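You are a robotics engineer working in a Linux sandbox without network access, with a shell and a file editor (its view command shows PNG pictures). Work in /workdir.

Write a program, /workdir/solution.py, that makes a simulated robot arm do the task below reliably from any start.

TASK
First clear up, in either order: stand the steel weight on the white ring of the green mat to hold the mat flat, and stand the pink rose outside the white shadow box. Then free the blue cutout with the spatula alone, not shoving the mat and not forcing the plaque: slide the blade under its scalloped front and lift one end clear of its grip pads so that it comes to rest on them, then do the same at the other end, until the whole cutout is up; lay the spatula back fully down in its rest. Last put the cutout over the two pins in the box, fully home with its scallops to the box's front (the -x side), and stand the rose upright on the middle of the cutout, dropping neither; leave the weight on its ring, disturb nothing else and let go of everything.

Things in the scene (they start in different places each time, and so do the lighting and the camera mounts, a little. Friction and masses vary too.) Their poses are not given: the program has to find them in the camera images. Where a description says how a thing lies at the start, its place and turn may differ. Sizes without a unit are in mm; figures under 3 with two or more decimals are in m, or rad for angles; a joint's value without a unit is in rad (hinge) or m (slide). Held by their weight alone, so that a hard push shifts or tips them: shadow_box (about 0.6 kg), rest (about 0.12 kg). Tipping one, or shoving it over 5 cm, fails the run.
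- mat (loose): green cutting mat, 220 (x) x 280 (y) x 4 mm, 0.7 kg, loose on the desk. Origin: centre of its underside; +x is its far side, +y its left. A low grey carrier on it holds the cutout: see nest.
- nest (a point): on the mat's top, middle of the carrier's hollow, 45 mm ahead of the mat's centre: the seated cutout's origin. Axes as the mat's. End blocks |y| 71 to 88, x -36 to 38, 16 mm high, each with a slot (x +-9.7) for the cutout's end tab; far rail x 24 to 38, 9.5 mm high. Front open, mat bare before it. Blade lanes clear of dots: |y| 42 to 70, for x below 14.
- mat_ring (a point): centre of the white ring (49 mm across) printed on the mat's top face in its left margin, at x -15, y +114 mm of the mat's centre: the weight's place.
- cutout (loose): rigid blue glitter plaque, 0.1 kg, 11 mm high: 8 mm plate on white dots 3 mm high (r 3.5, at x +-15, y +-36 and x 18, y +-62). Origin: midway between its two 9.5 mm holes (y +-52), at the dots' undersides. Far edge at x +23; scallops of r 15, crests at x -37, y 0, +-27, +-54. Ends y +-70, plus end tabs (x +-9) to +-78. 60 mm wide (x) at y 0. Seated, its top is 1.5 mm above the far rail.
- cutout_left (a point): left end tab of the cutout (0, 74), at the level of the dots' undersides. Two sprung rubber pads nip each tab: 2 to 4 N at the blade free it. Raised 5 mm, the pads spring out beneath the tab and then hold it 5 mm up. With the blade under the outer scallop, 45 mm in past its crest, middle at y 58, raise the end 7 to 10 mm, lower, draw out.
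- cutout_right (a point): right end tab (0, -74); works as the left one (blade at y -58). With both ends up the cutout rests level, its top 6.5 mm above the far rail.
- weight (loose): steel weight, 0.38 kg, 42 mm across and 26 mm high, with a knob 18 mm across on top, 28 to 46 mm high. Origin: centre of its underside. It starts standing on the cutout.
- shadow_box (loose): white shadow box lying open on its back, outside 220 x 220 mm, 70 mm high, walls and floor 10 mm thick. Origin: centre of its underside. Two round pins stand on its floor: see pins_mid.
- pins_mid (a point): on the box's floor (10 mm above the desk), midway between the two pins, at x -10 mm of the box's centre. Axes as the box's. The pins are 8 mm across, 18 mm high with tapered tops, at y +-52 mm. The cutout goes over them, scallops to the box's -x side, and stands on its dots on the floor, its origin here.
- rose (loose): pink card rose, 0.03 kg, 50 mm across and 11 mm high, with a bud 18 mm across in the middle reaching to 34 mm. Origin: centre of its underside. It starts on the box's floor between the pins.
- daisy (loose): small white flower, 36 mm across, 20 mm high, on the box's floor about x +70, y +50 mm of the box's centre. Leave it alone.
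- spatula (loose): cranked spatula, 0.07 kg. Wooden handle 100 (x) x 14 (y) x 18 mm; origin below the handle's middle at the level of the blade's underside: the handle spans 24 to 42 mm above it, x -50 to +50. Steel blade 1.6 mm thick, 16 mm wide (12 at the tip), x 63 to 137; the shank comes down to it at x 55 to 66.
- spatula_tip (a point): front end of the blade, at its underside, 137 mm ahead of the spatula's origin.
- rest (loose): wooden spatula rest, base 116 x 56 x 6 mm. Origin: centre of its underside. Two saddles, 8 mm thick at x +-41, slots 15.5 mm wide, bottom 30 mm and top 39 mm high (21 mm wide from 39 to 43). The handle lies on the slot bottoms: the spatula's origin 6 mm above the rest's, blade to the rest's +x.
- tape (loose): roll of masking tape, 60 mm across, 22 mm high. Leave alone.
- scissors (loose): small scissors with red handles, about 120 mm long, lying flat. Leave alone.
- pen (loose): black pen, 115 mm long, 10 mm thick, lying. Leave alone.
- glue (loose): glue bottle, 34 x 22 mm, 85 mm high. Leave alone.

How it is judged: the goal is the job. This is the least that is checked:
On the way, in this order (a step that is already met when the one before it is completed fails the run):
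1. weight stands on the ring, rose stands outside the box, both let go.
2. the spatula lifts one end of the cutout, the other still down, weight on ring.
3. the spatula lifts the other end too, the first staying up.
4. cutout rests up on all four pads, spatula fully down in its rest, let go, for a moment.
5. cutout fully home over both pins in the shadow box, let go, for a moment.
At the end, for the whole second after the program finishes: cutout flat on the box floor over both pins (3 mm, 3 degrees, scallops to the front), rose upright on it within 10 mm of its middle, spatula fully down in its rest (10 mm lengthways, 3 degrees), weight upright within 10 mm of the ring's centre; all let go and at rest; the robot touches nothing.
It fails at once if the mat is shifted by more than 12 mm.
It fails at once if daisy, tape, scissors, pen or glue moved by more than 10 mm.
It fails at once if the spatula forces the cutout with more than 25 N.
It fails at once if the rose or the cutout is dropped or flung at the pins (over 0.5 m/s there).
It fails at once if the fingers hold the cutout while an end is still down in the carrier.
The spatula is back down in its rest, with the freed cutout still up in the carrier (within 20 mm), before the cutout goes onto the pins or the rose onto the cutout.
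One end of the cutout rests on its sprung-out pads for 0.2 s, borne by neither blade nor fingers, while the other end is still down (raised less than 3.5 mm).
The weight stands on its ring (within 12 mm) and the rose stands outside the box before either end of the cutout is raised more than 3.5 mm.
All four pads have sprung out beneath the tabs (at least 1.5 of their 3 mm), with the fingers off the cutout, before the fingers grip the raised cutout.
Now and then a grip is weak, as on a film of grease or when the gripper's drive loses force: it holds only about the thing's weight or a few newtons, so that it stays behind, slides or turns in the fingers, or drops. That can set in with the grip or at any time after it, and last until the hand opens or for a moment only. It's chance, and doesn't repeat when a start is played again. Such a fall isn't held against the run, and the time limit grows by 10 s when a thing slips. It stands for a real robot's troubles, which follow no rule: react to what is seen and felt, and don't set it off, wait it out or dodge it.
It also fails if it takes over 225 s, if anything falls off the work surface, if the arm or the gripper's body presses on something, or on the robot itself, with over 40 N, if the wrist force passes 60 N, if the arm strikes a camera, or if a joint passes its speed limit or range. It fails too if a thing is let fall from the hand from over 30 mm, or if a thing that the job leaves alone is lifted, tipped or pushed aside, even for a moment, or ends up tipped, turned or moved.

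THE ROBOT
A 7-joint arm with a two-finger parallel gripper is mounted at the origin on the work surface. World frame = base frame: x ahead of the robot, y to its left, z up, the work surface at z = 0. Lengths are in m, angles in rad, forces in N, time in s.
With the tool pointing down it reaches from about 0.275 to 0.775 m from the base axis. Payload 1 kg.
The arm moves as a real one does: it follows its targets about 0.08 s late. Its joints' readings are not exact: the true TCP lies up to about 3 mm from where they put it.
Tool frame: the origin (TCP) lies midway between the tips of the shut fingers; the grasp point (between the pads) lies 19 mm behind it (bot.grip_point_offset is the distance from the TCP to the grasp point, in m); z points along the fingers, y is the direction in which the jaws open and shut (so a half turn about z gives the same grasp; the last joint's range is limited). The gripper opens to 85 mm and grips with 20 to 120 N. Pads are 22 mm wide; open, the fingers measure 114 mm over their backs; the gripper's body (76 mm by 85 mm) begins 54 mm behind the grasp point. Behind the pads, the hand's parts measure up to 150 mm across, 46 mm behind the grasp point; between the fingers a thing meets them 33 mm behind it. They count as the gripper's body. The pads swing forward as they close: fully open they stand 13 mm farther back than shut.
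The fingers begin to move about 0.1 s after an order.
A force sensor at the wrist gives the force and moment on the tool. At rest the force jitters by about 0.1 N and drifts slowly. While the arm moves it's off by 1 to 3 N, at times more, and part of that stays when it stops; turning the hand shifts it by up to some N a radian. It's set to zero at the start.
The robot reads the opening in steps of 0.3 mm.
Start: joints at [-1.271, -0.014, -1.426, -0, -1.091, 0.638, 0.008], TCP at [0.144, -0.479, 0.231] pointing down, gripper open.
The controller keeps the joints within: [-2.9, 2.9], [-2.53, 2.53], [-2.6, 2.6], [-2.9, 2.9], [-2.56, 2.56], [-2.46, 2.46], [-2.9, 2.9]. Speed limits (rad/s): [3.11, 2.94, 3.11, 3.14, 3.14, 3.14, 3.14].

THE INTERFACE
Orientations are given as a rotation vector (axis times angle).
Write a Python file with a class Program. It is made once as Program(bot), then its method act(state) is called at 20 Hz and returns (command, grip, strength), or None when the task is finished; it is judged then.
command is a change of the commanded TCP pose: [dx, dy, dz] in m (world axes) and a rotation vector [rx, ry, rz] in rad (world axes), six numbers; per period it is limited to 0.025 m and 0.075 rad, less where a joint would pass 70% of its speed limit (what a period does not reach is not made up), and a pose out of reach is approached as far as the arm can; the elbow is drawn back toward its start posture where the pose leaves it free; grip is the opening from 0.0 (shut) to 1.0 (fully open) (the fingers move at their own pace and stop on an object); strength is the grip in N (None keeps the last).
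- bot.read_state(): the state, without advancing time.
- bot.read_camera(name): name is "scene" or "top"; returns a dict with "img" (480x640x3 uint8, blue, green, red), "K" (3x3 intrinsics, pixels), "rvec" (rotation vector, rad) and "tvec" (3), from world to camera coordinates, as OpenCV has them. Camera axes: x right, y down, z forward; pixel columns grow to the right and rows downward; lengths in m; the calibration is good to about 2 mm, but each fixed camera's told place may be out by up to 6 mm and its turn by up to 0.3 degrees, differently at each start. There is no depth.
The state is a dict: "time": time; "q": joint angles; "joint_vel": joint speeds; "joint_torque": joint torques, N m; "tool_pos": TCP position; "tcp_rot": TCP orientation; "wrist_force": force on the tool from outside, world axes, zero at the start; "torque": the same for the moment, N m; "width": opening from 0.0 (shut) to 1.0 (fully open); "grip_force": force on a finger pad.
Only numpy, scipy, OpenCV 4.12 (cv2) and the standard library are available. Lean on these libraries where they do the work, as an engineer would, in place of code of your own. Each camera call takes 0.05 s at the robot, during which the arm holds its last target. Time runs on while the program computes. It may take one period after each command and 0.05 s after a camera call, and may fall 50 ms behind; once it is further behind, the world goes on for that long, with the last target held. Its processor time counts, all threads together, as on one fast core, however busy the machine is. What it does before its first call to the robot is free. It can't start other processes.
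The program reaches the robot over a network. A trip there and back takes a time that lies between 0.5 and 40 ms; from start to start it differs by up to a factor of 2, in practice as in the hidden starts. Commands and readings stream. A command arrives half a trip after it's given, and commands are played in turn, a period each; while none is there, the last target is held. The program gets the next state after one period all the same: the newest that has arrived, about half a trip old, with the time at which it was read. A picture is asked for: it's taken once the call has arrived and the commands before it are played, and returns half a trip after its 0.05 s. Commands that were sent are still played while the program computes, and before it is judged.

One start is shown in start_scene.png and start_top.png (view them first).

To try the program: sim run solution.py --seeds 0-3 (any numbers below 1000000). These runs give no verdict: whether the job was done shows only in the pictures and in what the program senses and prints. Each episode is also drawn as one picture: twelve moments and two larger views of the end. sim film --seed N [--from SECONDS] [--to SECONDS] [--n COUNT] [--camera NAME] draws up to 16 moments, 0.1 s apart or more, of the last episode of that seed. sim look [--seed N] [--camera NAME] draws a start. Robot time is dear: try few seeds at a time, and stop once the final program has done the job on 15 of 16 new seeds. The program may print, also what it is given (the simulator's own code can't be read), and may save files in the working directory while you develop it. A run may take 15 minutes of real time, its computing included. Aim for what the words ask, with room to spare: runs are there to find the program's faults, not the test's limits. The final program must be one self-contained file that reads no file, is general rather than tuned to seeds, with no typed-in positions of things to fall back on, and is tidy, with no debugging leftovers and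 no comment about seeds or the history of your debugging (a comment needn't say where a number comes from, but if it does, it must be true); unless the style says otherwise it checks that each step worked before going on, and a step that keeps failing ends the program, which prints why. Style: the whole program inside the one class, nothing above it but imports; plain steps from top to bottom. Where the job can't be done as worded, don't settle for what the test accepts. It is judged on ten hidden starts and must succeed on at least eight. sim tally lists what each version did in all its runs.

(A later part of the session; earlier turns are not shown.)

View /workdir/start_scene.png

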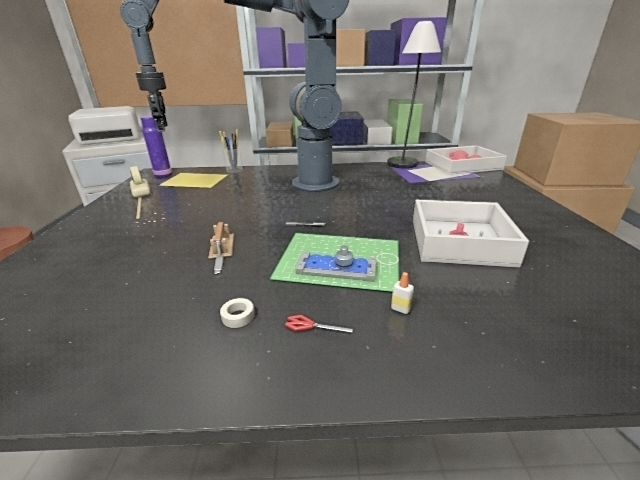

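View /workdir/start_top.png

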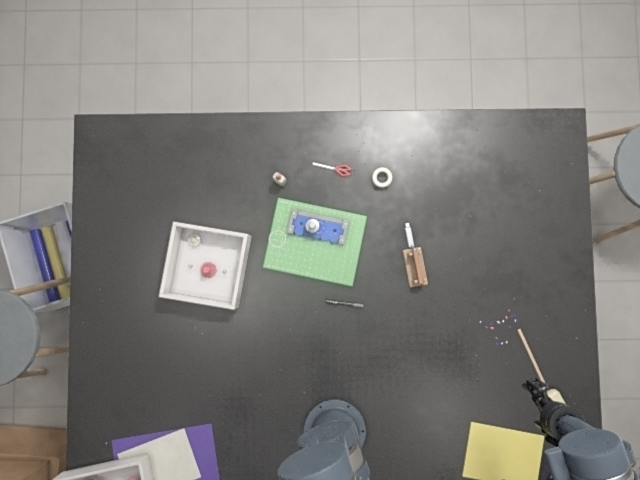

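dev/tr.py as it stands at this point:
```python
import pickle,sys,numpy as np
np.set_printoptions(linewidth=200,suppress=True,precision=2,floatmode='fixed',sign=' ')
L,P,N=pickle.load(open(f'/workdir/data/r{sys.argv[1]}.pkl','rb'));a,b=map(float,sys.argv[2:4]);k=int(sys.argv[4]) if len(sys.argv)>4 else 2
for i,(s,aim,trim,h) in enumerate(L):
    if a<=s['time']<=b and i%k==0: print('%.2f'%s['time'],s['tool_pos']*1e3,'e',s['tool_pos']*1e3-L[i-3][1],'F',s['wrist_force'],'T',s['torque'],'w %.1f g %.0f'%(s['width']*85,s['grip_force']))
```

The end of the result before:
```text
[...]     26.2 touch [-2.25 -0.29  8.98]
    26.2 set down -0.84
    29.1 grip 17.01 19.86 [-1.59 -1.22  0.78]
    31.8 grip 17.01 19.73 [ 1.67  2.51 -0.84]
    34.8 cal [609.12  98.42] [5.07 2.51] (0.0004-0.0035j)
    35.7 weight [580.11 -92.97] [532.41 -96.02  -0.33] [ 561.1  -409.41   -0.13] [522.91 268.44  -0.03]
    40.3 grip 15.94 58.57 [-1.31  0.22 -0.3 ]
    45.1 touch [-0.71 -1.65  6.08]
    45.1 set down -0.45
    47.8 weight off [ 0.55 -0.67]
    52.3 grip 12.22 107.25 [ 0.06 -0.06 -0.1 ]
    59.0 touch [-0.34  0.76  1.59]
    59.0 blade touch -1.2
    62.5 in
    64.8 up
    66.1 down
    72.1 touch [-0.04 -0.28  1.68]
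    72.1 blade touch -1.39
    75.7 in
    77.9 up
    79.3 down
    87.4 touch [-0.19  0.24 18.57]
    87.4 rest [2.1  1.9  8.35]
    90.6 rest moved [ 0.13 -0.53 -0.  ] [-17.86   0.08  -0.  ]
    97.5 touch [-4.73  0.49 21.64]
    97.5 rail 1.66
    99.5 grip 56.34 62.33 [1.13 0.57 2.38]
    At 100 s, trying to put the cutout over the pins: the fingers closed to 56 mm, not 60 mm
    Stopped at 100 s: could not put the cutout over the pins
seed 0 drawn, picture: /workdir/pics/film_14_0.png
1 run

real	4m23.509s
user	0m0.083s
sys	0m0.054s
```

View /workdir/pics/film_14_0.png

```bash
cd /workdir; python3 dev/tr.py 0 3.5 11 4; echo; python3 dev/tr.py 0 51 68 3; echo; python3 dev/tr.py 0 84.5 88 2; echo;  python3 dev/tr.py 0 93 100 3
```

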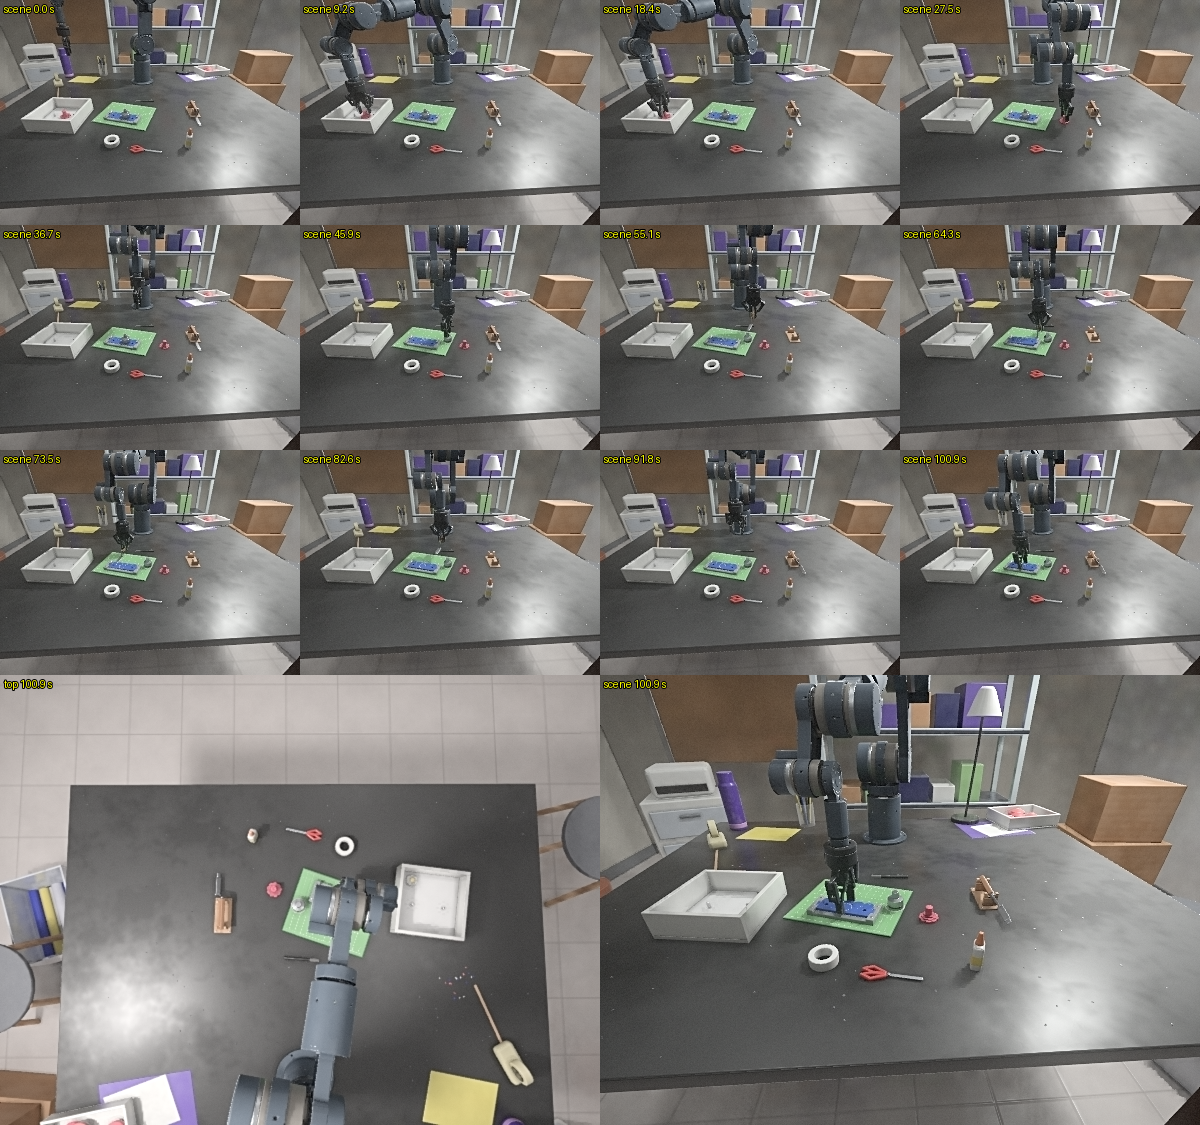

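```text
3.52 [ 550.90 -400.63   31.29] e [-0.63  0.17 -0.71] F [ 2.71 -0.90 -0.22] T [-0.02 -0.08  0.00] w 57.9 g 0
3.72 [ 550.96 -400.69   31.30] e [-0.58  0.12 -0.70] F [ 2.64 -0.83 -0.08] T [-0.03 -0.09  0.01] w 57.9 g 0
3.92 [ 550.99 -400.70   31.34] e [-0.54  0.10 -0.66] F [ 2.62 -0.86 -0.46] T [-0.02 -0.08  0.01] w 57.9 g 0
4.12 [ 552.56 -401.83   33.35] e [ 1.02 -1.02  1.35] F [ 3.18 -1.44 -0.05] T [-0.05 -0.11  0.00] w 57.9 g 0
4.32 [ 552.27 -401.62   33.42] e [ 0.73 -0.81  1.42] F [ 3.09 -0.97 -0.31] T [-0.03 -0.09  0.01] w 57.9 g 0
4.52 [ 552.52 -401.80   33.29] e [ 0.98 -0.99  1.29] F [ 2.93 -1.24 -0.41] T [-0.03 -0.10 -0.01] w 57.9 g 0
4.72 [ 551.20 -400.86   31.23] e [-0.34 -0.05 -0.77] F [ 2.91 -1.32  0.09] T [-0.04 -0.10 -0.00] w 57.9 g 0
4.92 [ 550.05 -400.03   29.82] e [-1.48  0.78 -2.18] F [ 3.11 -1.14 -0.14] T [-0.04 -0.11 -0.00] w 57.9 g 0
5.12 [ 549.97 -399.97   29.81] e [-1.57  0.84 -2.19] F [ 2.72 -1.40 -0.32] T [-0.06 -0.09  0.01] w 48.6 g 0
5.32 [ 550.07 -399.42   29.77] e [-1.47  1.39 -2.23] F [ 2.87 -1.42 -0.23] T [-0.05 -0.09  0.00] w 20.5 g 0
5.52 [ 550.00 -399.26   29.74] e [-1.54  1.55 -2.26] F [ 2.77 -1.52 -0.01] T [-0.05 -0.10  0.00] w 19.9 g 0
5.72 [ 550.61 -399.70   30.63] e [-0.92  1.10 -1.37] F [ 3.15 -1.50 -0.15] T [-0.05 -0.11 -0.01] w 29.5 g 0
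5.92 [ 550.91 -399.91   31.36] e [-0.62  0.89 -0.64] F [ 3.27 -1.40 -0.00] T [-0.04 -0.10  0.00] w 57.7 g 0
6.12 [ 551.08 -400.03   31.90] e [-0.46  0.77 -0.10] F [ 3.01 -1.10 -0.41] T [-0.04 -0.10 -0.00] w 57.9 g 0
6.32 [ 551.56 -400.37   32.53] e [ 0.03  0.43  0.53] F [ 2.28 -1.31  0.21] T [-0.03 -0.10  0.00] w 57.9 g 0
6.52 [ 551.86 -400.60   32.92] e [ 0.33  0.21  0.92] F [ 1.10 -1.18 -0.64] T [-0.00 -0.07  0.00] w 57.9 g 0
6.72 [ 551.86 -400.59   32.93] e [ 0.33  0.21  0.93] F [ 0.80 -0.51  0.38] T [ 0.00  0.00  0.01] w 57.9 g 0
6.92 [ 551.94 -400.65   32.93] e [ 0.41  0.16  0.93] F [-2.65  0.38  0.42] T [ 0.01  0.06  0.01] w 57.9 g 0
7.12 [ 552.26 -400.87   32.93] e [ 0.72 -0.07  0.93] F [-4.11  0.55  0.37] T [ 0.00  0.14  0.02] w 57.9 g 0
7.32 [ 552.57 -401.10   32.92] e [ 1.03 -0.29  0.92] F [-5.41 -0.60 -0.06] T [-0.04  0.21  0.04] w 57.9 g 0
7.52 [ 552.75 -401.24   32.88] e [ 1.22 -0.44  0.88] F [-6.95 -1.85 -0.29] T [-0.06  0.24  0.05] w 57.9 g 0
7.72 [ 552.92 -401.35   33.37] e [ 1.38 -0.55  1.37] F [-7.71 -2.51 -0.45] T [-0.10  0.26  0.06] w 57.9 g 0
7.92 [ 551.99 -400.69   32.73] e [ 0.45  0.12  0.73] F [-7.99 -2.36  0.15] T [-0.11  0.27  0.06] w 57.9 g 0
8.12 [ 549.78 -400.15   30.52] e [-1.75  0.65 -1.48] F [-8.07 -2.97 -0.12] T [-0.11  0.27  0.05] w 33.8 g 0
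8.32 [ 549.47 -400.35   30.30] e [-2.07  0.46 -1.70] F [-7.75 -2.59  2.42] T [-0.04  0.22  0.07] w 16.7 g 20
8.52 [ 549.38 -400.46   30.25] e [-2.15  0.34 -1.75] F [-8.03 -2.33  5.50] T [ 0.03  0.26  0.07] w 16.7 g 21
8.72 [ 548.61 -400.12   29.51] e [-2.92  0.68 -2.49] F [-8.06 -3.33  0.21] T [-0.11  0.28  0.06] w 39.6 g 0
8.92 [ 548.59 -400.12   29.48] e [-2.94  0.68 -2.52] F [-8.15 -3.27 -0.07] T [-0.11  0.28  0.06] w 40.1 g 0
9.12 [ 548.59 -400.13   29.48] e [-2.94  0.68 -2.52] F [-8.19 -3.42  0.08] T [-0.12  0.27  0.05] w 40.1 g 0
9.32 [ 548.60 -400.13   29.50] e [-2.93  0.67 -2.50] F [-7.35 -2.34 -0.30] T [-0.08  0.26  0.05] w 40.1 g 0
9.52 [ 549.75 -400.95   31.00] e [-1.79 -0.14 -1.00] F [-6.90 -1.33 -0.48] T [-0.04  0.22  0.02] w 40.1 g 0
9.72 [ 550.37 -401.41   32.44] e [-1.16 -0.61  0.44] F [-5.40 -0.60 -0.78] T [-0.01  0.18  0.02] w 40.1 g 0
9.92 [ 550.74 -401.67   33.11] e [-0.80 -0.87  1.11] F [-2.76  0.65 -0.71] T [-0.00  0.09  0.01] w 40.1 g 0
10.12 [ 550.82 -401.72   33.21] e [-0.71 -0.92  1.21] F [ 0.46  0.13 -1.13] T [ 0.00  0.01  0.00] w 40.1 g 0
10.32 [ 550.57 -401.55   32.40] e [-0.97 -0.74  0.40] F [ 1.15 -0.91 -0.17] T [-0.00 -0.04 -0.01] w 40.1 g 0
10.52 [ 550.86 -401.09   31.98] e [-0.67 -0.28 -0.02] F [ 2.42 -1.10 -0.17] T [-0.02 -0.07 -0.00] w 40.1 g 0
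10.72 [ 551.30 -400.71   32.08] e [-0.24  0.09  0.08] F [ 2.84 -1.45  0.70] T [-0.04 -0.09 -0.00] w 40.1 g 0
10.92 [ 552.76 -399.37   31.06] e [ 1.22  1.43 -0.94] F [ 3.47 -1.22 -0.22] T [-0.04 -0.13 -0.00] w 23.1 g 0

51.00 [ 542.99  268.98  115.81] e [ 2.52  1.14  4.55] F [-7.70 -3.31  0.28] T [-0.12  0.27  0.07] w 35.9 g 0
51.15 [ 540.90  267.94   93.26] e [ 0.43  0.10  0.94] F [-8.60 -3.64 -0.29] T [-0.13  0.30  0.05] w 35.9 g 0
51.30 [ 540.07  267.52   68.82] e [-0.41 -0.32 -0.83] F [-7.97 -4.16  1.74] T [-0.13  0.28  0.07] w 35.9 g 0
51.45 [ 540.05  267.52   46.84] e [-0.43 -0.32 -0.91] F [-7.93 -3.19 -0.56] T [-0.12  0.29  0.07] w 35.9 g 0
51.60 [ 539.97  267.47   30.12] e [-0.50 -0.37 -0.83] F [-8.24 -3.46 -0.72] T [-0.14  0.28  0.06] w 35.9 g 0
51.75 [ 540.03  267.50   22.13] e [-0.45 -0.34 -0.44] F [-8.58 -4.04 -0.41] T [-0.13  0.28  0.06] w 35.9 g 0
51.90 [ 540.23  267.60   21.71] e [-0.24 -0.24 -0.29] F [-8.49 -3.91 -0.12] T [-0.13  0.27  0.07] w 35.9 g 0
52.05 [ 540.23  267.60   21.70] e [-0.25 -0.24 -0.30] F [-8.48 -3.91 -0.23] T [-0.13  0.27  0.05] w 26.6 g 0
52.20 [ 540.54  267.79   21.90] e [ 0.07 -0.05 -0.10] F [-8.83 -5.20 15.23] T [-0.36  0.36  0.07] w 12.2 g 107
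52.35 [ 540.53  267.78   21.89] e [ 0.06 -0.06 -0.11] F [-8.85 -5.26 15.10] T [-0.35  0.37  0.07] w 12.2 g 107
52.50 [ 540.55  267.80   21.90] e [ 0.07 -0.04 -0.43] F [-8.77 -5.16 15.03] T [-0.36  0.38  0.07] w 12.2 g 107
52.65 [ 540.55  267.79   21.94] e [ 0.08 -0.05 -2.01] F [-9.13 -5.27  9.35] T [-0.40  0.45  0.07] w 12.2 g 107
52.80 [ 539.73  267.40   22.12] e [-0.75 -0.44 -4.55] F [-8.26 -3.41 -1.66] T [-0.07  0.26  0.06] w 12.2 g 107
52.95 [ 539.41  267.41   27.34] e [-1.07 -0.43 -2.66] F [-8.19 -4.26 -0.93] T [-0.13  0.29  0.07] w 12.2 g 107
53.10 [ 541.34  268.48   34.51] e [ 0.86  0.64  1.18] F [-8.85 -3.55 -0.25] T [-0.13  0.28  0.06] w 12.2 g 107
53.25 [ 541.38  268.50   38.09] e [ 0.90  0.66  2.05] F [-8.10 -4.12 -0.64] T [-0.14  0.28  0.07] w 12.2 g 107
53.40 [ 541.11  268.37   39.57] e [ 0.63  0.53  1.90] F [-8.55 -3.83 -1.03] T [-0.13  0.29  0.07] w 12.2 g 107
53.55 [ 540.64  268.12   40.40] e [ 0.16  0.28  1.51] F [-8.07 -4.07 -1.45] T [-0.13  0.25  0.06] w 12.2 g 107
53.70 [ 538.22  266.91   49.58] e [-2.26 -0.93 -1.28] F [-8.51 -3.33 -1.76] T [-0.15  0.30  0.06] w 12.2 g 107
53.85 [ 540.55  268.10   70.79] e [ 0.07  0.26  1.65] F [-8.11 -3.92 -0.67] T [-0.12  0.28  0.06] w 12.2 g 107
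54.00 [ 541.83  268.72   84.33] e [ 1.35  0.88  3.22] F [-8.59 -3.56 -0.34] T [-0.12  0.28  0.07] w 12.2 g 107
54.15 [ 539.86  266.65   85.52] e [ 0.69  1.70  3.52] F [-8.11 -3.45 -0.26] T [-0.09  0.27  0.07] w 12.2 g 107
54.30 [ 531.91  250.62   83.06] e [-0.54  0.50  1.06] F [-7.44 -3.13 -0.54] T [-0.09  0.28  0.08] w 12.2 g 107
54.45 [ 519.72  223.57   82.69] e [-0.93 -0.49  0.69] F [-7.82 -2.53 -2.01] T [-0.08  0.25  0.07] w 12.2 g 107
54.60 [ 504.18  188.43   83.06] e [-0.75 -0.92  1.06] F [-7.84 -4.25 -0.50] T [-0.09  0.26  0.07] w 12.2 g 107
54.75 [ 485.93  147.89   83.11] e [-0.89 -1.47  1.11] F [-9.37 -2.50 -0.87] T [-0.09  0.26  0.05] w 12.2 g 107
54.90 [ 467.01  106.52   83.20] e [-1.09 -1.50  1.20] F [-7.55 -3.81 -1.10] T [-0.09  0.25  0.05] w 12.2 g 107
55.05 [ 449.44   67.70   83.31] e [-1.16 -1.69  1.31] F [-10.23  -2.70  -1.88] T [-0.09  0.25  0.06] w 12.2 g 107
55.20 [ 434.86   35.42   83.41] e [-1.17 -1.80  1.41] F [-7.32 -2.24 -0.96] T [-0.10  0.24  0.05] w 12.2 g 107
55.35 [ 424.73   12.81   83.45] e [-1.10 -1.86  1.45] F [-7.04 -3.76 -0.92] T [-0.10  0.26  0.05] w 12.2 g 107
55.50 [ 420.34    2.88   83.00] e [-0.63 -1.08  1.00] F [-7.27 -2.50 -0.16] T [-0.11  0.25  0.04] w 12.2 g 107
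55.65 [ 420.58    2.55   80.95] e [-0.06 -0.68  2.50] F [-7.72 -2.35  0.24] T [-0.07  0.27  0.05] w 12.2 g 107
55.80 [ 421.83    2.63   64.89] e [ 1.19 -0.60  2.53] F [-7.08 -1.37 -1.19] T [-0.09  0.22  0.05] w 12.2 g 107
55.95 [ 418.97    2.70   41.23] e [-1.67 -0.53 -1.02] F [-7.46 -2.22 -0.77] T [-0.07  0.24  0.05] w 12.2 g 107
56.10 [ 418.16    2.70   28.01] e [-2.49 -0.53 -1.89] F [-6.96 -2.38 -1.53] T [-0.09  0.22  0.04] w 12.2 g 107
56.25 [ 418.92    3.01   27.24] e [-1.72 -0.22 -1.76] F [-7.20 -2.12 -1.05] T [-0.08  0.23  0.05] w 12.2 g 107
56.40 [ 419.24    3.15   27.26] e [-1.41 -0.08 -1.74] F [-7.11 -2.10 -0.84] T [-0.06  0.23  0.05] w 12.2 g 107
56.55 [ 419.52    3.17   27.29] e [-1.12 -0.06 -1.71] F [-6.71 -2.14 -0.73] T [-0.07  0.23  0.04] w 12.2 g 107
56.70 [ 419.87    3.18   27.30] e [-0.77 -0.05 -1.50] F [-7.10 -1.78 -0.40] T [-0.07  0.22  0.05] w 12.2 g 107
56.85 [ 420.30    3.21   27.34] e [-0.34 -0.03 -0.86] F [-7.13 -2.12 -0.57] T [-0.07  0.23  0.05] w 12.2 g 107
57.00 [ 420.17    3.21   27.39] e [-0.47 -0.02 -0.21] F [-7.46 -2.05 -0.32] T [-0.07  0.24  0.05] w 12.2 g 107
57.15 [ 420.54    3.22   27.43] e [-0.11 -0.01  0.43] F [-7.19 -1.86 -0.52] T [-0.07  0.23  0.04] w 12.2 g 107
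57.30 [ 421.12    3.23   27.48] e [ 0.48 -0.00  1.08] F [-7.35 -2.15 -0.29] T [-0.07  0.25  0.05] w 12.2 g 107
57.45 [ 421.74    3.24   27.52] e [ 1.10  0.01  1.72] F [-6.84 -1.82 -0.61] T [-0.07  0.23  0.06] w 12.2 g 107
57.60 [ 422.31    3.25   27.56] e [ 1.67  0.02  2.36] F [-7.10 -1.96 -0.81] T [-0.07  0.25  0.05] w 12.2 g 107
57.75 [ 422.24    3.24   27.08] e [ 1.60  0.01  2.48] F [-7.02 -1.85 -0.48] T [-0.07  0.23  0.05] w 12.2 g 107
57.90 [ 420.66    3.23   24.71] e [ 0.02  0.00  0.71] F [-6.91 -2.10 -0.96] T [-0.07  0.22  0.04] w 12.2 g 107
58.05 [ 420.10    3.22   23.29] e [-0.54 -0.01 -0.11] F [-6.80 -1.78 -0.38] T [-0.07  0.23  0.04] w 12.2 g 107
58.20 [ 420.07    3.22   22.11] e [-0.57 -0.01 -0.69] F [-7.27 -2.03 -0.40] T [-0.07  0.23  0.04] w 12.2 g 107
58.35 [ 419.96    3.22   21.20] e [-0.68 -0.01 -1.00] F [-6.97 -1.87 -0.16] T [-0.05  0.22  0.04] w 12.2 g 107
58.50 [ 420.06    3.22   20.73] e [-0.58 -0.01 -0.87] F [-7.06 -1.91 -0.53] T [-0.07  0.23  0.05] w 12.2 g 107
58.65 [ 420.18    3.23   20.33] e [-0.46 -0.00 -0.67] F [-7.13 -1.72 -0.32] T [-0.07  0.22  0.04] w 12.2 g 107
58.80 [ 420.36    3.22   19.98] e [-0.28 -0.01 -0.42] F [-7.34 -1.67  0.47] T [-0.09  0.16  0.04] w 12.2 g 107
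58.95 [ 420.50    3.22   19.80] e [-0.14 -0.02 -0.28] F [-7.49 -1.42  0.70] T [-0.10  0.14  0.03] w 12.2 g 107
59.10 [ 420.53    3.22   19.80] e [-0.11 -0.01 -0.50] F [-7.52 -1.54  0.82] T [-0.10  0.14  0.03] w 12.2 g 107
59.25 [ 420.61    3.22   19.78] e [-0.33  0.09 -0.51] F [-7.49 -1.41  0.89] T [-0.10  0.15  0.03] w 12.2 g 107
59.40 [ 420.59    3.23   18.97] e [-1.23  0.40 -1.33] F [-9.08 -0.60 10.72] T [-0.06  0.16  0.04] w 12.2 g 109
59.55 [ 422.46    3.24   19.22] e [-0.81  0.92 -1.08] F [-8.19 -1.91  3.09] T [-0.17  0.05  0.04] w 12.2 g 108
59.70 [ 424.89    2.67   19.92] e [-0.36  1.03 -0.38] F [-7.06 -1.31  0.59] T [-0.09  0.13  0.06] w 12.2 g 108
59.85 [ 428.13    0.68   20.70] e [ 0.38 -0.09  0.40] F [-7.03 -1.73 -0.85] T [-0.07  0.23  0.04] w 12.2 g 107
60.00 [431.38  -0.93  20.98] e [ 0.66 -0.68  0.68] F [-6.82 -2.00 -1.09] T [-0.07  0.23  0.05] w 12.2 g 107
60.15 [434.73  -2.03  20.98] e [ 0.65 -0.61  0.69] F [-6.59 -1.74 -0.78] T [-0.07  0.23  0.05] w 12.2 g 107
60.30 [438.30  -3.10  20.84] e [ 0.51 -0.40  0.54] F [-7.19 -1.49 -0.43] T [-0.06  0.24  0.06] w 12.2 g 107
60.45 [442.14  -4.32  20.66] e [ 0.35 -0.24  0.36] F [-7.34 -1.72 -0.53] T [-0.07  0.22  0.05] w 12.2 g 107
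60.60 [446.23  -5.67  20.53] e [ 0.24 -0.14  0.24] F [-7.06 -1.98 -0.73] T [-0.07  0.23  0.04] w 12.2 g 107
60.75 [450.48  -7.11  20.45] e [ 0.16 -0.08  0.15] F [-6.78 -2.11 -0.48] T [-0.07  0.22  0.04] w 12.2 g 107
60.90 [454.84  -8.58  20.41] e [ 0.13 -0.03  0.12] F [-6.61 -1.72 -0.07] T [-0.08  0.21  0.05] w 12.2 g 107
61.05 [459.16 -10.06  20.39] e [ 0.09 -0.01  0.09] F [-7.18 -1.95 -0.36] T [-0.08  0.20  0.05] w 12.2 g 107
61.20 [463.37 -11.51  20.35] e [ 0.04  0.02  0.05] F [-7.13 -1.66 -0.56] T [-0.08  0.19  0.05] w 12.2 g 107
61.35 [467.41 -12.91  20.32] e [ 0.02  0.03  0.02] F [-7.04 -1.22  0.63] T [-0.07  0.19  0.05] w 12.2 g 107
61.50 [471.20 -14.21  20.31] e [-0.01  0.04  0.01] F [-7.39 -2.18  0.14] T [-0.07  0.20  0.04] w 12.2 g 107
61.65 [474.68 -15.42  20.30] e [-0.03  0.03  0.01] F [-7.37 -1.94  0.01] T [-0.08  0.19  0.05] w 12.2 g 107
61.80 [477.76 -16.49  20.28] e [-0.05  0.03 -0.02] F [-7.52 -1.58 -0.01] T [-0.08  0.18  0.05] w 12.2 g 107
61.95 [480.41 -17.41  20.29] e [-0.05  0.04 -0.00] F [-7.03 -1.72  0.33] T [-0.08  0.17  0.05] w 12.2 g 107
62.10 [482.57 -18.16  20.29] e [-0.06  0.03 -0.01] F [-7.34 -1.79  0.40] T [-0.08  0.18  0.05] w 12.2 g 107
62.25 [484.20 -18.73  20.29] e [-0.06  0.03 -0.00] F [-7.42 -1.97  0.41] T [-0.10  0.16  0.05] w 12.2 g 107
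62.40 [485.27 -19.10  20.29] e [-0.06  0.03 -0.01] F [-7.61 -1.69  0.58] T [-0.09  0.18  0.05] w 12.2 g 107
62.55 [485.76 -19.28  20.29] e [-0.06  0.02 -0.00] F [-7.57 -1.71  0.27] T [-0.09  0.18  0.04] w 12.2 g 107
62.70 [485.84 -19.28  20.32] e [-0.02  0.03 -0.04] F [-7.59 -1.90  0.26] T [-0.10  0.19  0.05] w 12.2 g 107
62.85 [486.03 -19.31  20.48] e [ 0.17  0.01 -0.22] F [-7.42 -1.96 -0.52] T [-0.08  0.22  0.06] w 12.2 g 107
63.00 [486.10 -19.30  20.73] e [ 0.24  0.01 -0.56] F [-7.49 -1.60 -0.62] T [-0.07  0.24  0.05] w 12.2 g 107
63.15 [486.01 -19.30  21.02] e [ 0.16  0.02 -1.10] F [-7.28 -1.80 -0.32] T [-0.07  0.22  0.05] w 12.2 g 107
63.30 [484.77 -19.25  21.36] e [-1.09  0.07 -1.76] F [-6.72 -1.74 -1.30] T [-0.06  0.24  0.05] w 12.2 g 107
63.45 [484.84 -19.26  23.56] e [-1.02  0.05 -0.67] F [-7.24 -1.73 -2.93] T [-0.06  0.46  0.01] w 12.2 g 107
63.60 [485.14 -19.27  25.93] e [-0.71  0.05  0.56] F [-7.74 -2.32 -3.99] T [ 0.02  0.74 -0.01] w 12.2 g 107
63.75 [486.06 -19.30  27.48] e [ 0.20  0.01  1.00] F [-6.44 -1.96 -1.90] T [-0.04  0.28  0.05] w 12.2 g 107
63.90 [487.39 -19.51  28.97] e [ 1.53 -0.20  1.50] F [-6.96 -1.55 -1.83] T [-0.02  0.34  0.05] w 12.2 g 107
64.05 [487.23 -19.50  29.67] e [ 1.38 -0.19  1.37] F [-6.81 -1.85 -1.42] T [-0.01  0.30  0.05] w 12.2 g 107
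64.20 [487.21 -19.50  30.41] e [ 1.35 -0.19  1.52] F [-7.31 -2.04 -1.55] T [-0.04  0.31  0.04] w 12.2 g 107
64.35 [487.19 -19.51  30.87] e [ 1.34 -0.19  1.64] F [-7.34 -2.05 -1.05] T [-0.06  0.30  0.03] w 12.2 g 107
64.50 [485.47 -19.66  29.65] e [-0.38 -0.34  0.35] F [-7.15 -1.62 -1.59] T [-0.01  0.27  0.05] w 12.2 g 107
64.65 [484.89 -19.72  28.95] e [-0.96 -0.40 -0.35] F [-6.95 -1.79 -1.36] T [-0.02  0.29  0.05] w 12.2 g 107
64.80 [484.91 -19.72  28.80] e [-0.95 -0.40 -0.49] F [-6.89 -1.92 -1.42] T [-0.04  0.29  0.05] w 12.2 g 107
64.95 [484.97 -19.72  28.78] e [-0.88 -0.41 -0.31] F [-7.04 -1.87 -1.27] T [-0.04  0.29  0.05] w 12.2 g 107
65.10 [485.25 -19.73  28.78] e [-0.61 -0.42  0.69] F [-7.05 -1.95 -1.70] T [-0.05  0.30  0.05] w 12.2 g 107
65.25 [485.70 -19.75  28.35] e [-0.15 -0.44  1.89] F [-7.30 -2.16 -1.37] T [-0.06  0.32  0.03] w 12.2 g 107
65.40 [486.25 -19.57  25.09] e [ 0.40 -0.26  0.47] F [-6.88 -1.77 -0.94] T [-0.06  0.21  0.04] w 12.2 g 107
65.55 [485.52 -19.03  21.80] e [-0.34  0.28 -1.20] F [-6.88 -2.05 -0.36] T [-0.06  0.23  0.06] w 12.2 g 107
65.70 [485.46 -18.89  20.74] e [-0.40  0.42 -1.26] F [-6.85 -1.85 -0.41] T [-0.06  0.21  0.04] w 12.2 g 107
65.85 [485.45 -18.88  20.64] e [-0.40  0.43 -1.16] F [-7.08 -1.93 -0.33] T [-0.08  0.22  0.05] w 12.2 g 107
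66.00 [485.46 -18.88  20.64] e [-0.39  0.43 -1.15] F [-6.97 -2.24 -0.40] T [-0.07  0.22  0.05] w 12.2 g 107
66.15 [485.46 -18.87  20.64] e [-0.40  0.44 -1.16] F [-7.01 -2.03 -0.26] T [-0.08  0.21  0.04] w 12.2 g 107
66.30 [485.45 -18.82  20.51] e [ 0.41  0.21 -1.29] F [-6.87 -2.17  0.08] T [-0.12  0.17  0.03] w 12.2 g 108
66.45 [482.70 -17.55  19.51] e [ 1.84  0.03 -2.32] F [-5.32 -2.08  1.96] T [-0.22 -0.23  0.05] w 12.2 g 108
66.60 [472.97 -14.86  20.42] e [-0.61  0.21 -1.47] F [-6.23 -1.96  0.10] T [-0.11  0.08  0.04] w 12.2 g 108
66.75 [462.91 -11.48  21.14] e [-1.11  0.29 -0.82] F [-7.29 -1.98 -0.44] T [-0.07  0.22  0.04] w 12.2 g 108
66.90 [452.49  -7.77  21.76] e [-0.76  0.27 -0.29] F [-6.94 -1.43 -0.41] T [-0.07  0.23  0.05] w 12.2 g 108
67.05 [441.87  -4.09  22.07] e [-0.61  0.22 -0.06] F [-6.46 -2.03 -1.10] T [-0.06  0.22  0.04] w 12.2 g 108
67.20 [432.43  -0.85  22.21] e [-0.49  0.16  0.00] F [-7.30 -1.82 -0.27] T [-0.07  0.24  0.05] w 12.2 g 108
67.35 [ 425.30    1.61   22.30] e [-0.34  0.10  0.04] F [-7.07 -1.99 -0.48] T [-0.07  0.24  0.05] w 12.2 g 108
67.50 [ 421.32    2.98   22.33] e [-0.14  0.03  0.04] F [-7.45 -1.73 -0.81] T [-0.06  0.24  0.04] w 12.2 g 108
67.65 [ 420.38    3.21   22.63] e [-0.27 -0.02 -0.34] F [-6.61 -2.10 -1.02] T [-0.08  0.22  0.05] w 12.2 g 108
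67.80 [ 418.04    3.18   26.52] e [-2.60 -0.06 -3.28] F [-7.19 -1.92 -1.16] T [-0.06  0.25  0.04] w 12.2 g 108

84.57 [ 539.15  267.52   43.55] e [-1.38 -0.26 -2.35] F [-8.65 -3.66 -0.53] T [-0.12  0.28  0.07] w 12.2 g 108
84.67 [ 539.47  267.26   43.54] e [-1.06 -0.52 -2.35] F [-8.53 -3.83 -0.64] T [-0.14  0.28  0.06] w 12.2 g 108
84.77 [ 539.72  267.11   43.54] e [-0.82 -0.67 -2.36] F [-8.75 -3.94 -0.85] T [-0.13  0.30  0.06] w 12.2 g 108
84.87 [ 539.88  267.07   43.54] e [-0.65 -0.71 -2.36] F [-8.51 -3.78 -0.62] T [-0.13  0.29  0.07] w 12.2 g 108
84.97 [ 540.02  267.09   43.53] e [-0.52 -0.69 -2.37] F [-8.39 -4.01 -0.61] T [-0.13  0.27  0.06] w 12.2 g 108
85.07 [ 540.30  267.23   43.70] e [-0.24 -0.55 -1.39] F [-8.46 -4.13 -0.61] T [-0.14  0.28  0.06] w 12.2 g 108
85.17 [ 541.14  267.66   44.42] e [ 0.60 -0.12  0.12] F [-8.48 -3.57 -0.58] T [-0.13  0.28  0.08] w 12.2 g 108
85.27 [ 541.83  268.01   44.88] e [ 1.29  0.24  1.39] F [-8.55 -3.59 -1.06] T [-0.12  0.28  0.08] w 12.2 g 108
85.37 [ 542.11  268.14   44.84] e [ 1.57  0.36  2.14] F [-8.70 -3.85 -0.80] T [-0.13  0.29  0.06] w 12.2 g 108
85.47 [ 542.61  268.40   44.83] e [ 2.07  0.62  2.94] F [-8.57 -3.85 -1.02] T [-0.14  0.30  0.07] w 12.2 g 108
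85.57 [ 543.00  268.61   44.26] e [ 2.46  0.83  3.16] F [-8.62 -3.92 -0.92] T [-0.14  0.28  0.07] w 12.2 g 108
85.67 [ 542.56  268.38   42.70] e [ 2.02  0.60  2.40] F [-8.40 -3.84 -0.88] T [-0.14  0.28  0.07] w 12.2 g 108
85.77 [ 540.99  267.59   40.12] e [ 0.45 -0.19  0.62] F [-8.46 -3.65 -0.67] T [-0.13  0.29  0.07] w 12.2 g 108
85.87 [ 539.72  266.95   37.94] e [-0.82 -0.83 -0.75] F [-8.59 -3.67 -1.05] T [-0.14  0.30  0.07] w 12.2 g 108
85.97 [ 539.24  266.70   36.70] e [-1.30 -1.08 -1.20] F [-8.18 -3.32 -0.72] T [-0.12  0.29  0.07] w 12.2 g 108
86.07 [ 539.00  266.59   35.73] e [-1.54 -1.19 -1.37] F [-7.99 -3.40 -0.53] T [-0.13  0.27  0.06] w 12.2 g 108
86.17 [ 538.59  266.38   34.58] e [-1.94 -1.40 -1.71] F [-8.31 -3.67 -1.12] T [-0.13  0.28  0.06] w 12.2 g 108
86.27 [ 538.12  266.22   33.41] e [-2.42 -1.56 -2.08] F [-8.16 -3.55 -0.80] T [-0.12  0.28  0.07] w 12.2 g 108
86.37 [ 537.94  266.63   32.33] e [-2.60 -1.15 -2.37] F [-8.29 -3.70 -0.40] T [-0.13  0.28  0.08] w 12.2 g 108
86.47 [ 538.53  267.43   31.99] e [-2.00 -0.35 -1.91] F [-8.27 -3.86 -0.53] T [-0.13  0.27  0.07] w 12.2 g 108
86.57 [ 539.93  268.36   32.52] e [-0.61  0.58 -0.58] F [-8.42 -3.65 -0.95] T [-0.13  0.27  0.07] w 12.2 g 108
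86.67 [ 540.89  268.86   32.75] e [ 0.35  1.08  0.46] F [-8.58 -3.75 -0.69] T [-0.13  0.28  0.07] w 12.2 g 108
86.77 [ 541.15  268.99   32.38] e [ 0.62  1.21  0.88] F [-8.91 -3.77 -0.73] T [-0.12  0.29  0.06] w 12.2 g 108
86.87 [ 541.68  269.26   32.08] e [ 1.15  1.48  1.39] F [-9.25 -3.63 -0.58] T [-0.13  0.29  0.08] w 12.2 g 108
86.97 [ 542.26  269.55   31.90] e [ 1.73  1.77  2.00] F [-8.45 -3.96 -0.86] T [-0.13  0.30  0.07] w 12.2 g 108
87.07 [ 542.88  269.87   31.75] e [ 2.34  2.09  2.66] F [-8.42 -3.72 -0.46] T [-0.13  0.28  0.07] w 12.2 g 108
87.17 [ 542.58  269.71   30.60] e [ 2.04  1.93  2.30] F [-8.18 -4.02 15.03] T [-0.06  0.47  0.06] w 12.2 g 110
87.27 [ 542.63  269.69   30.25] e [ 2.10  1.91  2.75] F [-8.75 -3.44 18.29] T [ 0.09  0.60  0.06] w 12.2 g 111
87.37 [ 542.63  269.68   30.24] e [ 2.10  1.90 -0.36] F [-8.95 -3.56 17.73] T [ 0.07  0.61  0.06] w 12.2 g 111
87.47 [ 542.62  269.69   30.24] e [ 2.09  1.91 -0.36] F [-8.86 -3.45 17.83] T [ 0.06  0.60  0.06] w 12.2 g 111
87.57 [ 542.30  269.51   29.85] e [ 1.76  1.73 -0.75] F [-8.13 -3.85  0.42] T [-0.13  0.25  0.07] w 21.8 g 0
87.67 [ 541.59  269.16   29.31] e [ 1.05  1.38 -1.29] F [-8.37 -3.85  0.15] T [-0.13  0.28  0.06] w 35.3 g 0
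87.77 [ 540.58  268.63   28.79] e [ 0.04  0.85 -1.81] F [-8.54 -3.98  0.13] T [-0.13  0.28  0.06] w 35.9 g 0
87.87 [ 540.15  268.13   28.55] e [-0.39  0.35 -2.05] F [-8.67 -4.14 -0.03] T [-0.13  0.30  0.06] w 35.9 g 0
87.97 [ 539.94  267.58   28.44] e [-0.59 -0.20 -2.16] F [-8.83 -3.75 -0.47] T [-0.13  0.28  0.07] w 35.9 g 0

93.00 [ 566.69 -106.68  122.24] e [-1.31  1.31 -2.76] F [ 4.06 -2.15  0.30] T [-0.08 -0.15 -0.00] w 72.0 g 0
93.15 [ 568.29 -107.89  122.77] e [-0.09  0.25 -0.10] F [ 4.14 -2.04 -0.02] T [-0.07 -0.14  0.01] w 72.0 g 0
93.30 [ 571.37 -108.87  116.26] e [ 2.99 -0.73  4.15] F [ 4.43 -2.50  1.09] T [-0.08 -0.17 -0.00] w 72.0 g 0
93.45 [ 569.41 -108.62   95.02] e [ 1.03 -0.48  1.04] F [ 4.06 -1.66 -0.31] T [-0.08 -0.13  0.00] w 72.0 g 0
93.60 [ 568.24 -108.48   70.60] e [-0.14 -0.34 -0.87] F [ 3.80 -2.04 -0.13] T [-0.06 -0.13  0.01] w 72.0 g 0
93.75 [ 568.24 -108.50   47.33] e [-0.14 -0.37 -0.98] F [ 4.97 -1.65  0.72] T [-0.08 -0.15  0.02] w 72.0 g 0
93.90 [ 568.11 -108.49   27.34] e [-0.27 -0.35 -1.00] F [ 4.25 -2.97 -0.25] T [-0.08 -0.13  0.00] w 72.0 g 0
94.05 [ 568.05 -108.70   14.10] e [-0.32 -0.56 -0.76] F [ 3.78 -2.08  0.22] T [-0.09 -0.14 -0.00] w 72.0 g 0
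94.20 [ 568.23 -108.78    9.77] e [-0.14 -0.64 -0.33] F [ 4.13 -2.35 -0.29] T [-0.08 -0.15 -0.00] w 72.0 g 0
94.35 [ 568.37 -108.81    9.80] e [-0.01 -0.67 -0.30] F [ 4.39 -2.19  0.06] T [-0.07 -0.16  0.00] w 72.0 g 0
94.50 [ 568.42 -108.82    9.79] e [ 0.04 -0.69 -0.31] F [ 4.30 -2.17  0.03] T [-0.06 -0.15  0.01] w 72.0 g 0
94.65 [ 568.49 -108.83    9.79] e [ 0.12 -0.69 -0.31] F [ 4.40 -2.21 -0.06] T [-0.08 -0.14  0.01] w 72.0 g 0
94.80 [ 568.58 -108.85    9.80] e [ 0.20 -0.71 -0.30] F [ 4.27 -1.93 -0.05] T [-0.06 -0.15 -0.00] w 72.0 g 0
94.95 [ 568.60 -108.83    9.79] e [ 0.22 -0.69 -0.31] F [ 4.23 -2.18 -0.01] T [-0.08 -0.16  0.01] w 72.0 g 0
95.10 [ 568.10 -108.00    9.68] e [-0.28  0.14 -0.42] F [ 4.12 -1.99 -0.25] T [-0.07 -0.14  0.01] w 72.0 g 0
95.25 [ 567.87 -107.41    9.65] e [-0.51  0.73 -0.45] F [ 4.04 -2.04 -0.37] T [-0.07 -0.15 -0.00] w 72.0 g 0
95.40 [ 567.72 -107.35    9.63] e [-0.66  0.79 -0.47] F [ 4.04 -2.25 -0.32] T [-0.08 -0.14  0.00] w 72.0 g 0
95.55 [ 567.81 -107.36   10.02] e [-0.57  0.78 -0.08] F [ 3.95 -2.25 -0.05] T [-0.07 -0.14  0.02] w 72.0 g 0
95.70 [ 568.45 -107.48   10.62] e [ 0.07  0.66  0.52] F [ 4.11 -2.30 -0.09] T [-0.07 -0.14  0.01] w 72.0 g 0
95.85 [ 569.38 -107.64   11.44] e [ 1.00  0.49  1.34] F [ 3.96 -2.33 -0.18] T [-0.08 -0.15  0.00] w 72.0 g 0
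96.00 [ 569.38 -107.65   11.60] e [ 1.01  0.49  1.50] F [ 3.89 -2.01 -0.11] T [-0.07 -0.15  0.01] w 72.0 g 0
96.15 [ 569.48 -107.67   11.72] e [ 1.10  0.47  1.62] F [ 3.74 -2.18 -0.02] T [-0.07 -0.13  0.01] w 72.0 g 0
96.30 [ 569.49 -107.67   11.73] e [ 1.11  0.47  1.93] F [ 3.93 -2.33 -0.10] T [-0.08 -0.13 -0.00] w 72.0 g 0
96.45 [ 569.58 -107.69   11.71] e [ 1.20  0.45  2.36] F [ 3.93 -1.94 -0.39] T [-0.08 -0.13  0.01] w 72.0 g 0
96.60 [ 570.36 -108.30   11.71] e [ 1.98 -0.17  2.81] F [ 3.72 -1.98  0.16] T [-0.07 -0.13  0.01] w 72.0 g 0
96.75 [ 568.85 -108.59    9.85] e [ 0.47 -0.45  1.40] F [ 3.97 -2.06  0.53] T [-0.08 -0.16  0.01] w 72.0 g 0
96.90 [ 567.20 -108.36    7.95] e [-1.18 -0.22 -0.05] F [ 4.12 -2.08 -0.12] T [-0.07 -0.15  0.01] w 72.0 g 0
97.05 [ 567.29 -108.38    7.81] e [-1.09 -0.24  0.26] F [ 4.35 -2.26 -0.01] T [-0.07 -0.15  0.00] w 72.0 g 0
97.20 [ 567.68 -108.45    7.11] e [-0.70 -0.31  0.01] F [ 4.19 -2.30  0.24] T [-0.07 -0.15  0.00] w 72.0 g 0
97.35 [ 567.82 -108.50    6.77] e [-0.55 -0.37  0.12] F [-0.81 -1.59 21.62] T [-0.23 -0.03 -0.03] w 72.0 g 11
97.50 [ 567.82 -108.49    6.76] e [-0.56 -0.35 -0.03] F [-0.83 -1.66 21.45] T [-0.21 -0.02 -0.03] w 72.0 g 11
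97.65 [ 567.86 -108.50    6.83] e [-0.51 -0.36 -2.05] F [-2.27 -1.28 16.58] T [-0.11  0.45 -0.04] w 72.0 g 8
97.80 [ 567.77 -108.48    6.93] e [-0.61 -0.34 -4.03] F [ 0.33 -1.80  9.34] T [-0.08  0.23 -0.03] w 72.0 g 5
97.95 [ 567.73 -108.47    7.00] e [-0.65 -0.33 -3.96] F [ 1.89 -1.85  4.40] T [-0.08  0.10 -0.00] w 72.0 g 2
98.10 [ 567.84 -108.50    7.71] e [-0.54 -0.36 -3.26] F [ 4.23 -2.06 -0.56] T [-0.07 -0.14  0.01] w 72.0 g 0
98.25 [ 568.55 -108.63    9.58] e [ 0.17 -0.49 -1.38] F [ 4.55 -1.99 -0.03] T [-0.06 -0.16  0.02] w 72.0 g 0
98.40 [ 568.56 -108.39   10.33] e [ 0.18 -0.25 -0.64] F [ 4.35 -2.16  0.00] T [-0.07 -0.16  0.01] w 72.0 g 0
98.55 [ 568.24 -107.55   10.41] e [-0.14  0.59 -0.55] F [ 4.71 -1.87 -0.29] T [-0.07 -0.16  0.02] w 72.0 g 0
98.70 [ 568.63 -107.40   11.56] e [ 0.25  0.74  0.60] F [ 4.13 -2.05 -0.07] T [-0.06 -0.15  0.02] w 72.0 g 0
98.85 [ 569.22 -107.51   12.41] e [ 0.84  0.62  1.45] F [ 4.18 -2.10 -0.21] T [-0.07 -0.14  0.00] w 72.0 g 0
99.00 [ 569.26 -107.52   12.51] e [ 0.88  0.62  1.55] F [ 4.27 -1.93 -0.10] T [-0.07 -0.14  0.00] w 72.0 g 0
99.15 [ 569.31 -107.52   12.60] e [ 0.93  0.62  1.64] F [ 4.20 -2.06 -0.04] T [-0.07 -0.15 -0.00] w 72.0 g 0
99.30 [ 569.33 -107.53   12.66] e [ 0.95  0.61  1.70] F [ 4.19 -2.12 -0.17] T [-0.07 -0.14  0.00] w 69.6 g 0
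99.45 [ 569.48 -107.57   13.24] e [ 1.10  0.57  2.27] F [ 2.13 -2.77  6.90] T [-0.18  0.26  0.02] w 56.3 g 62
```

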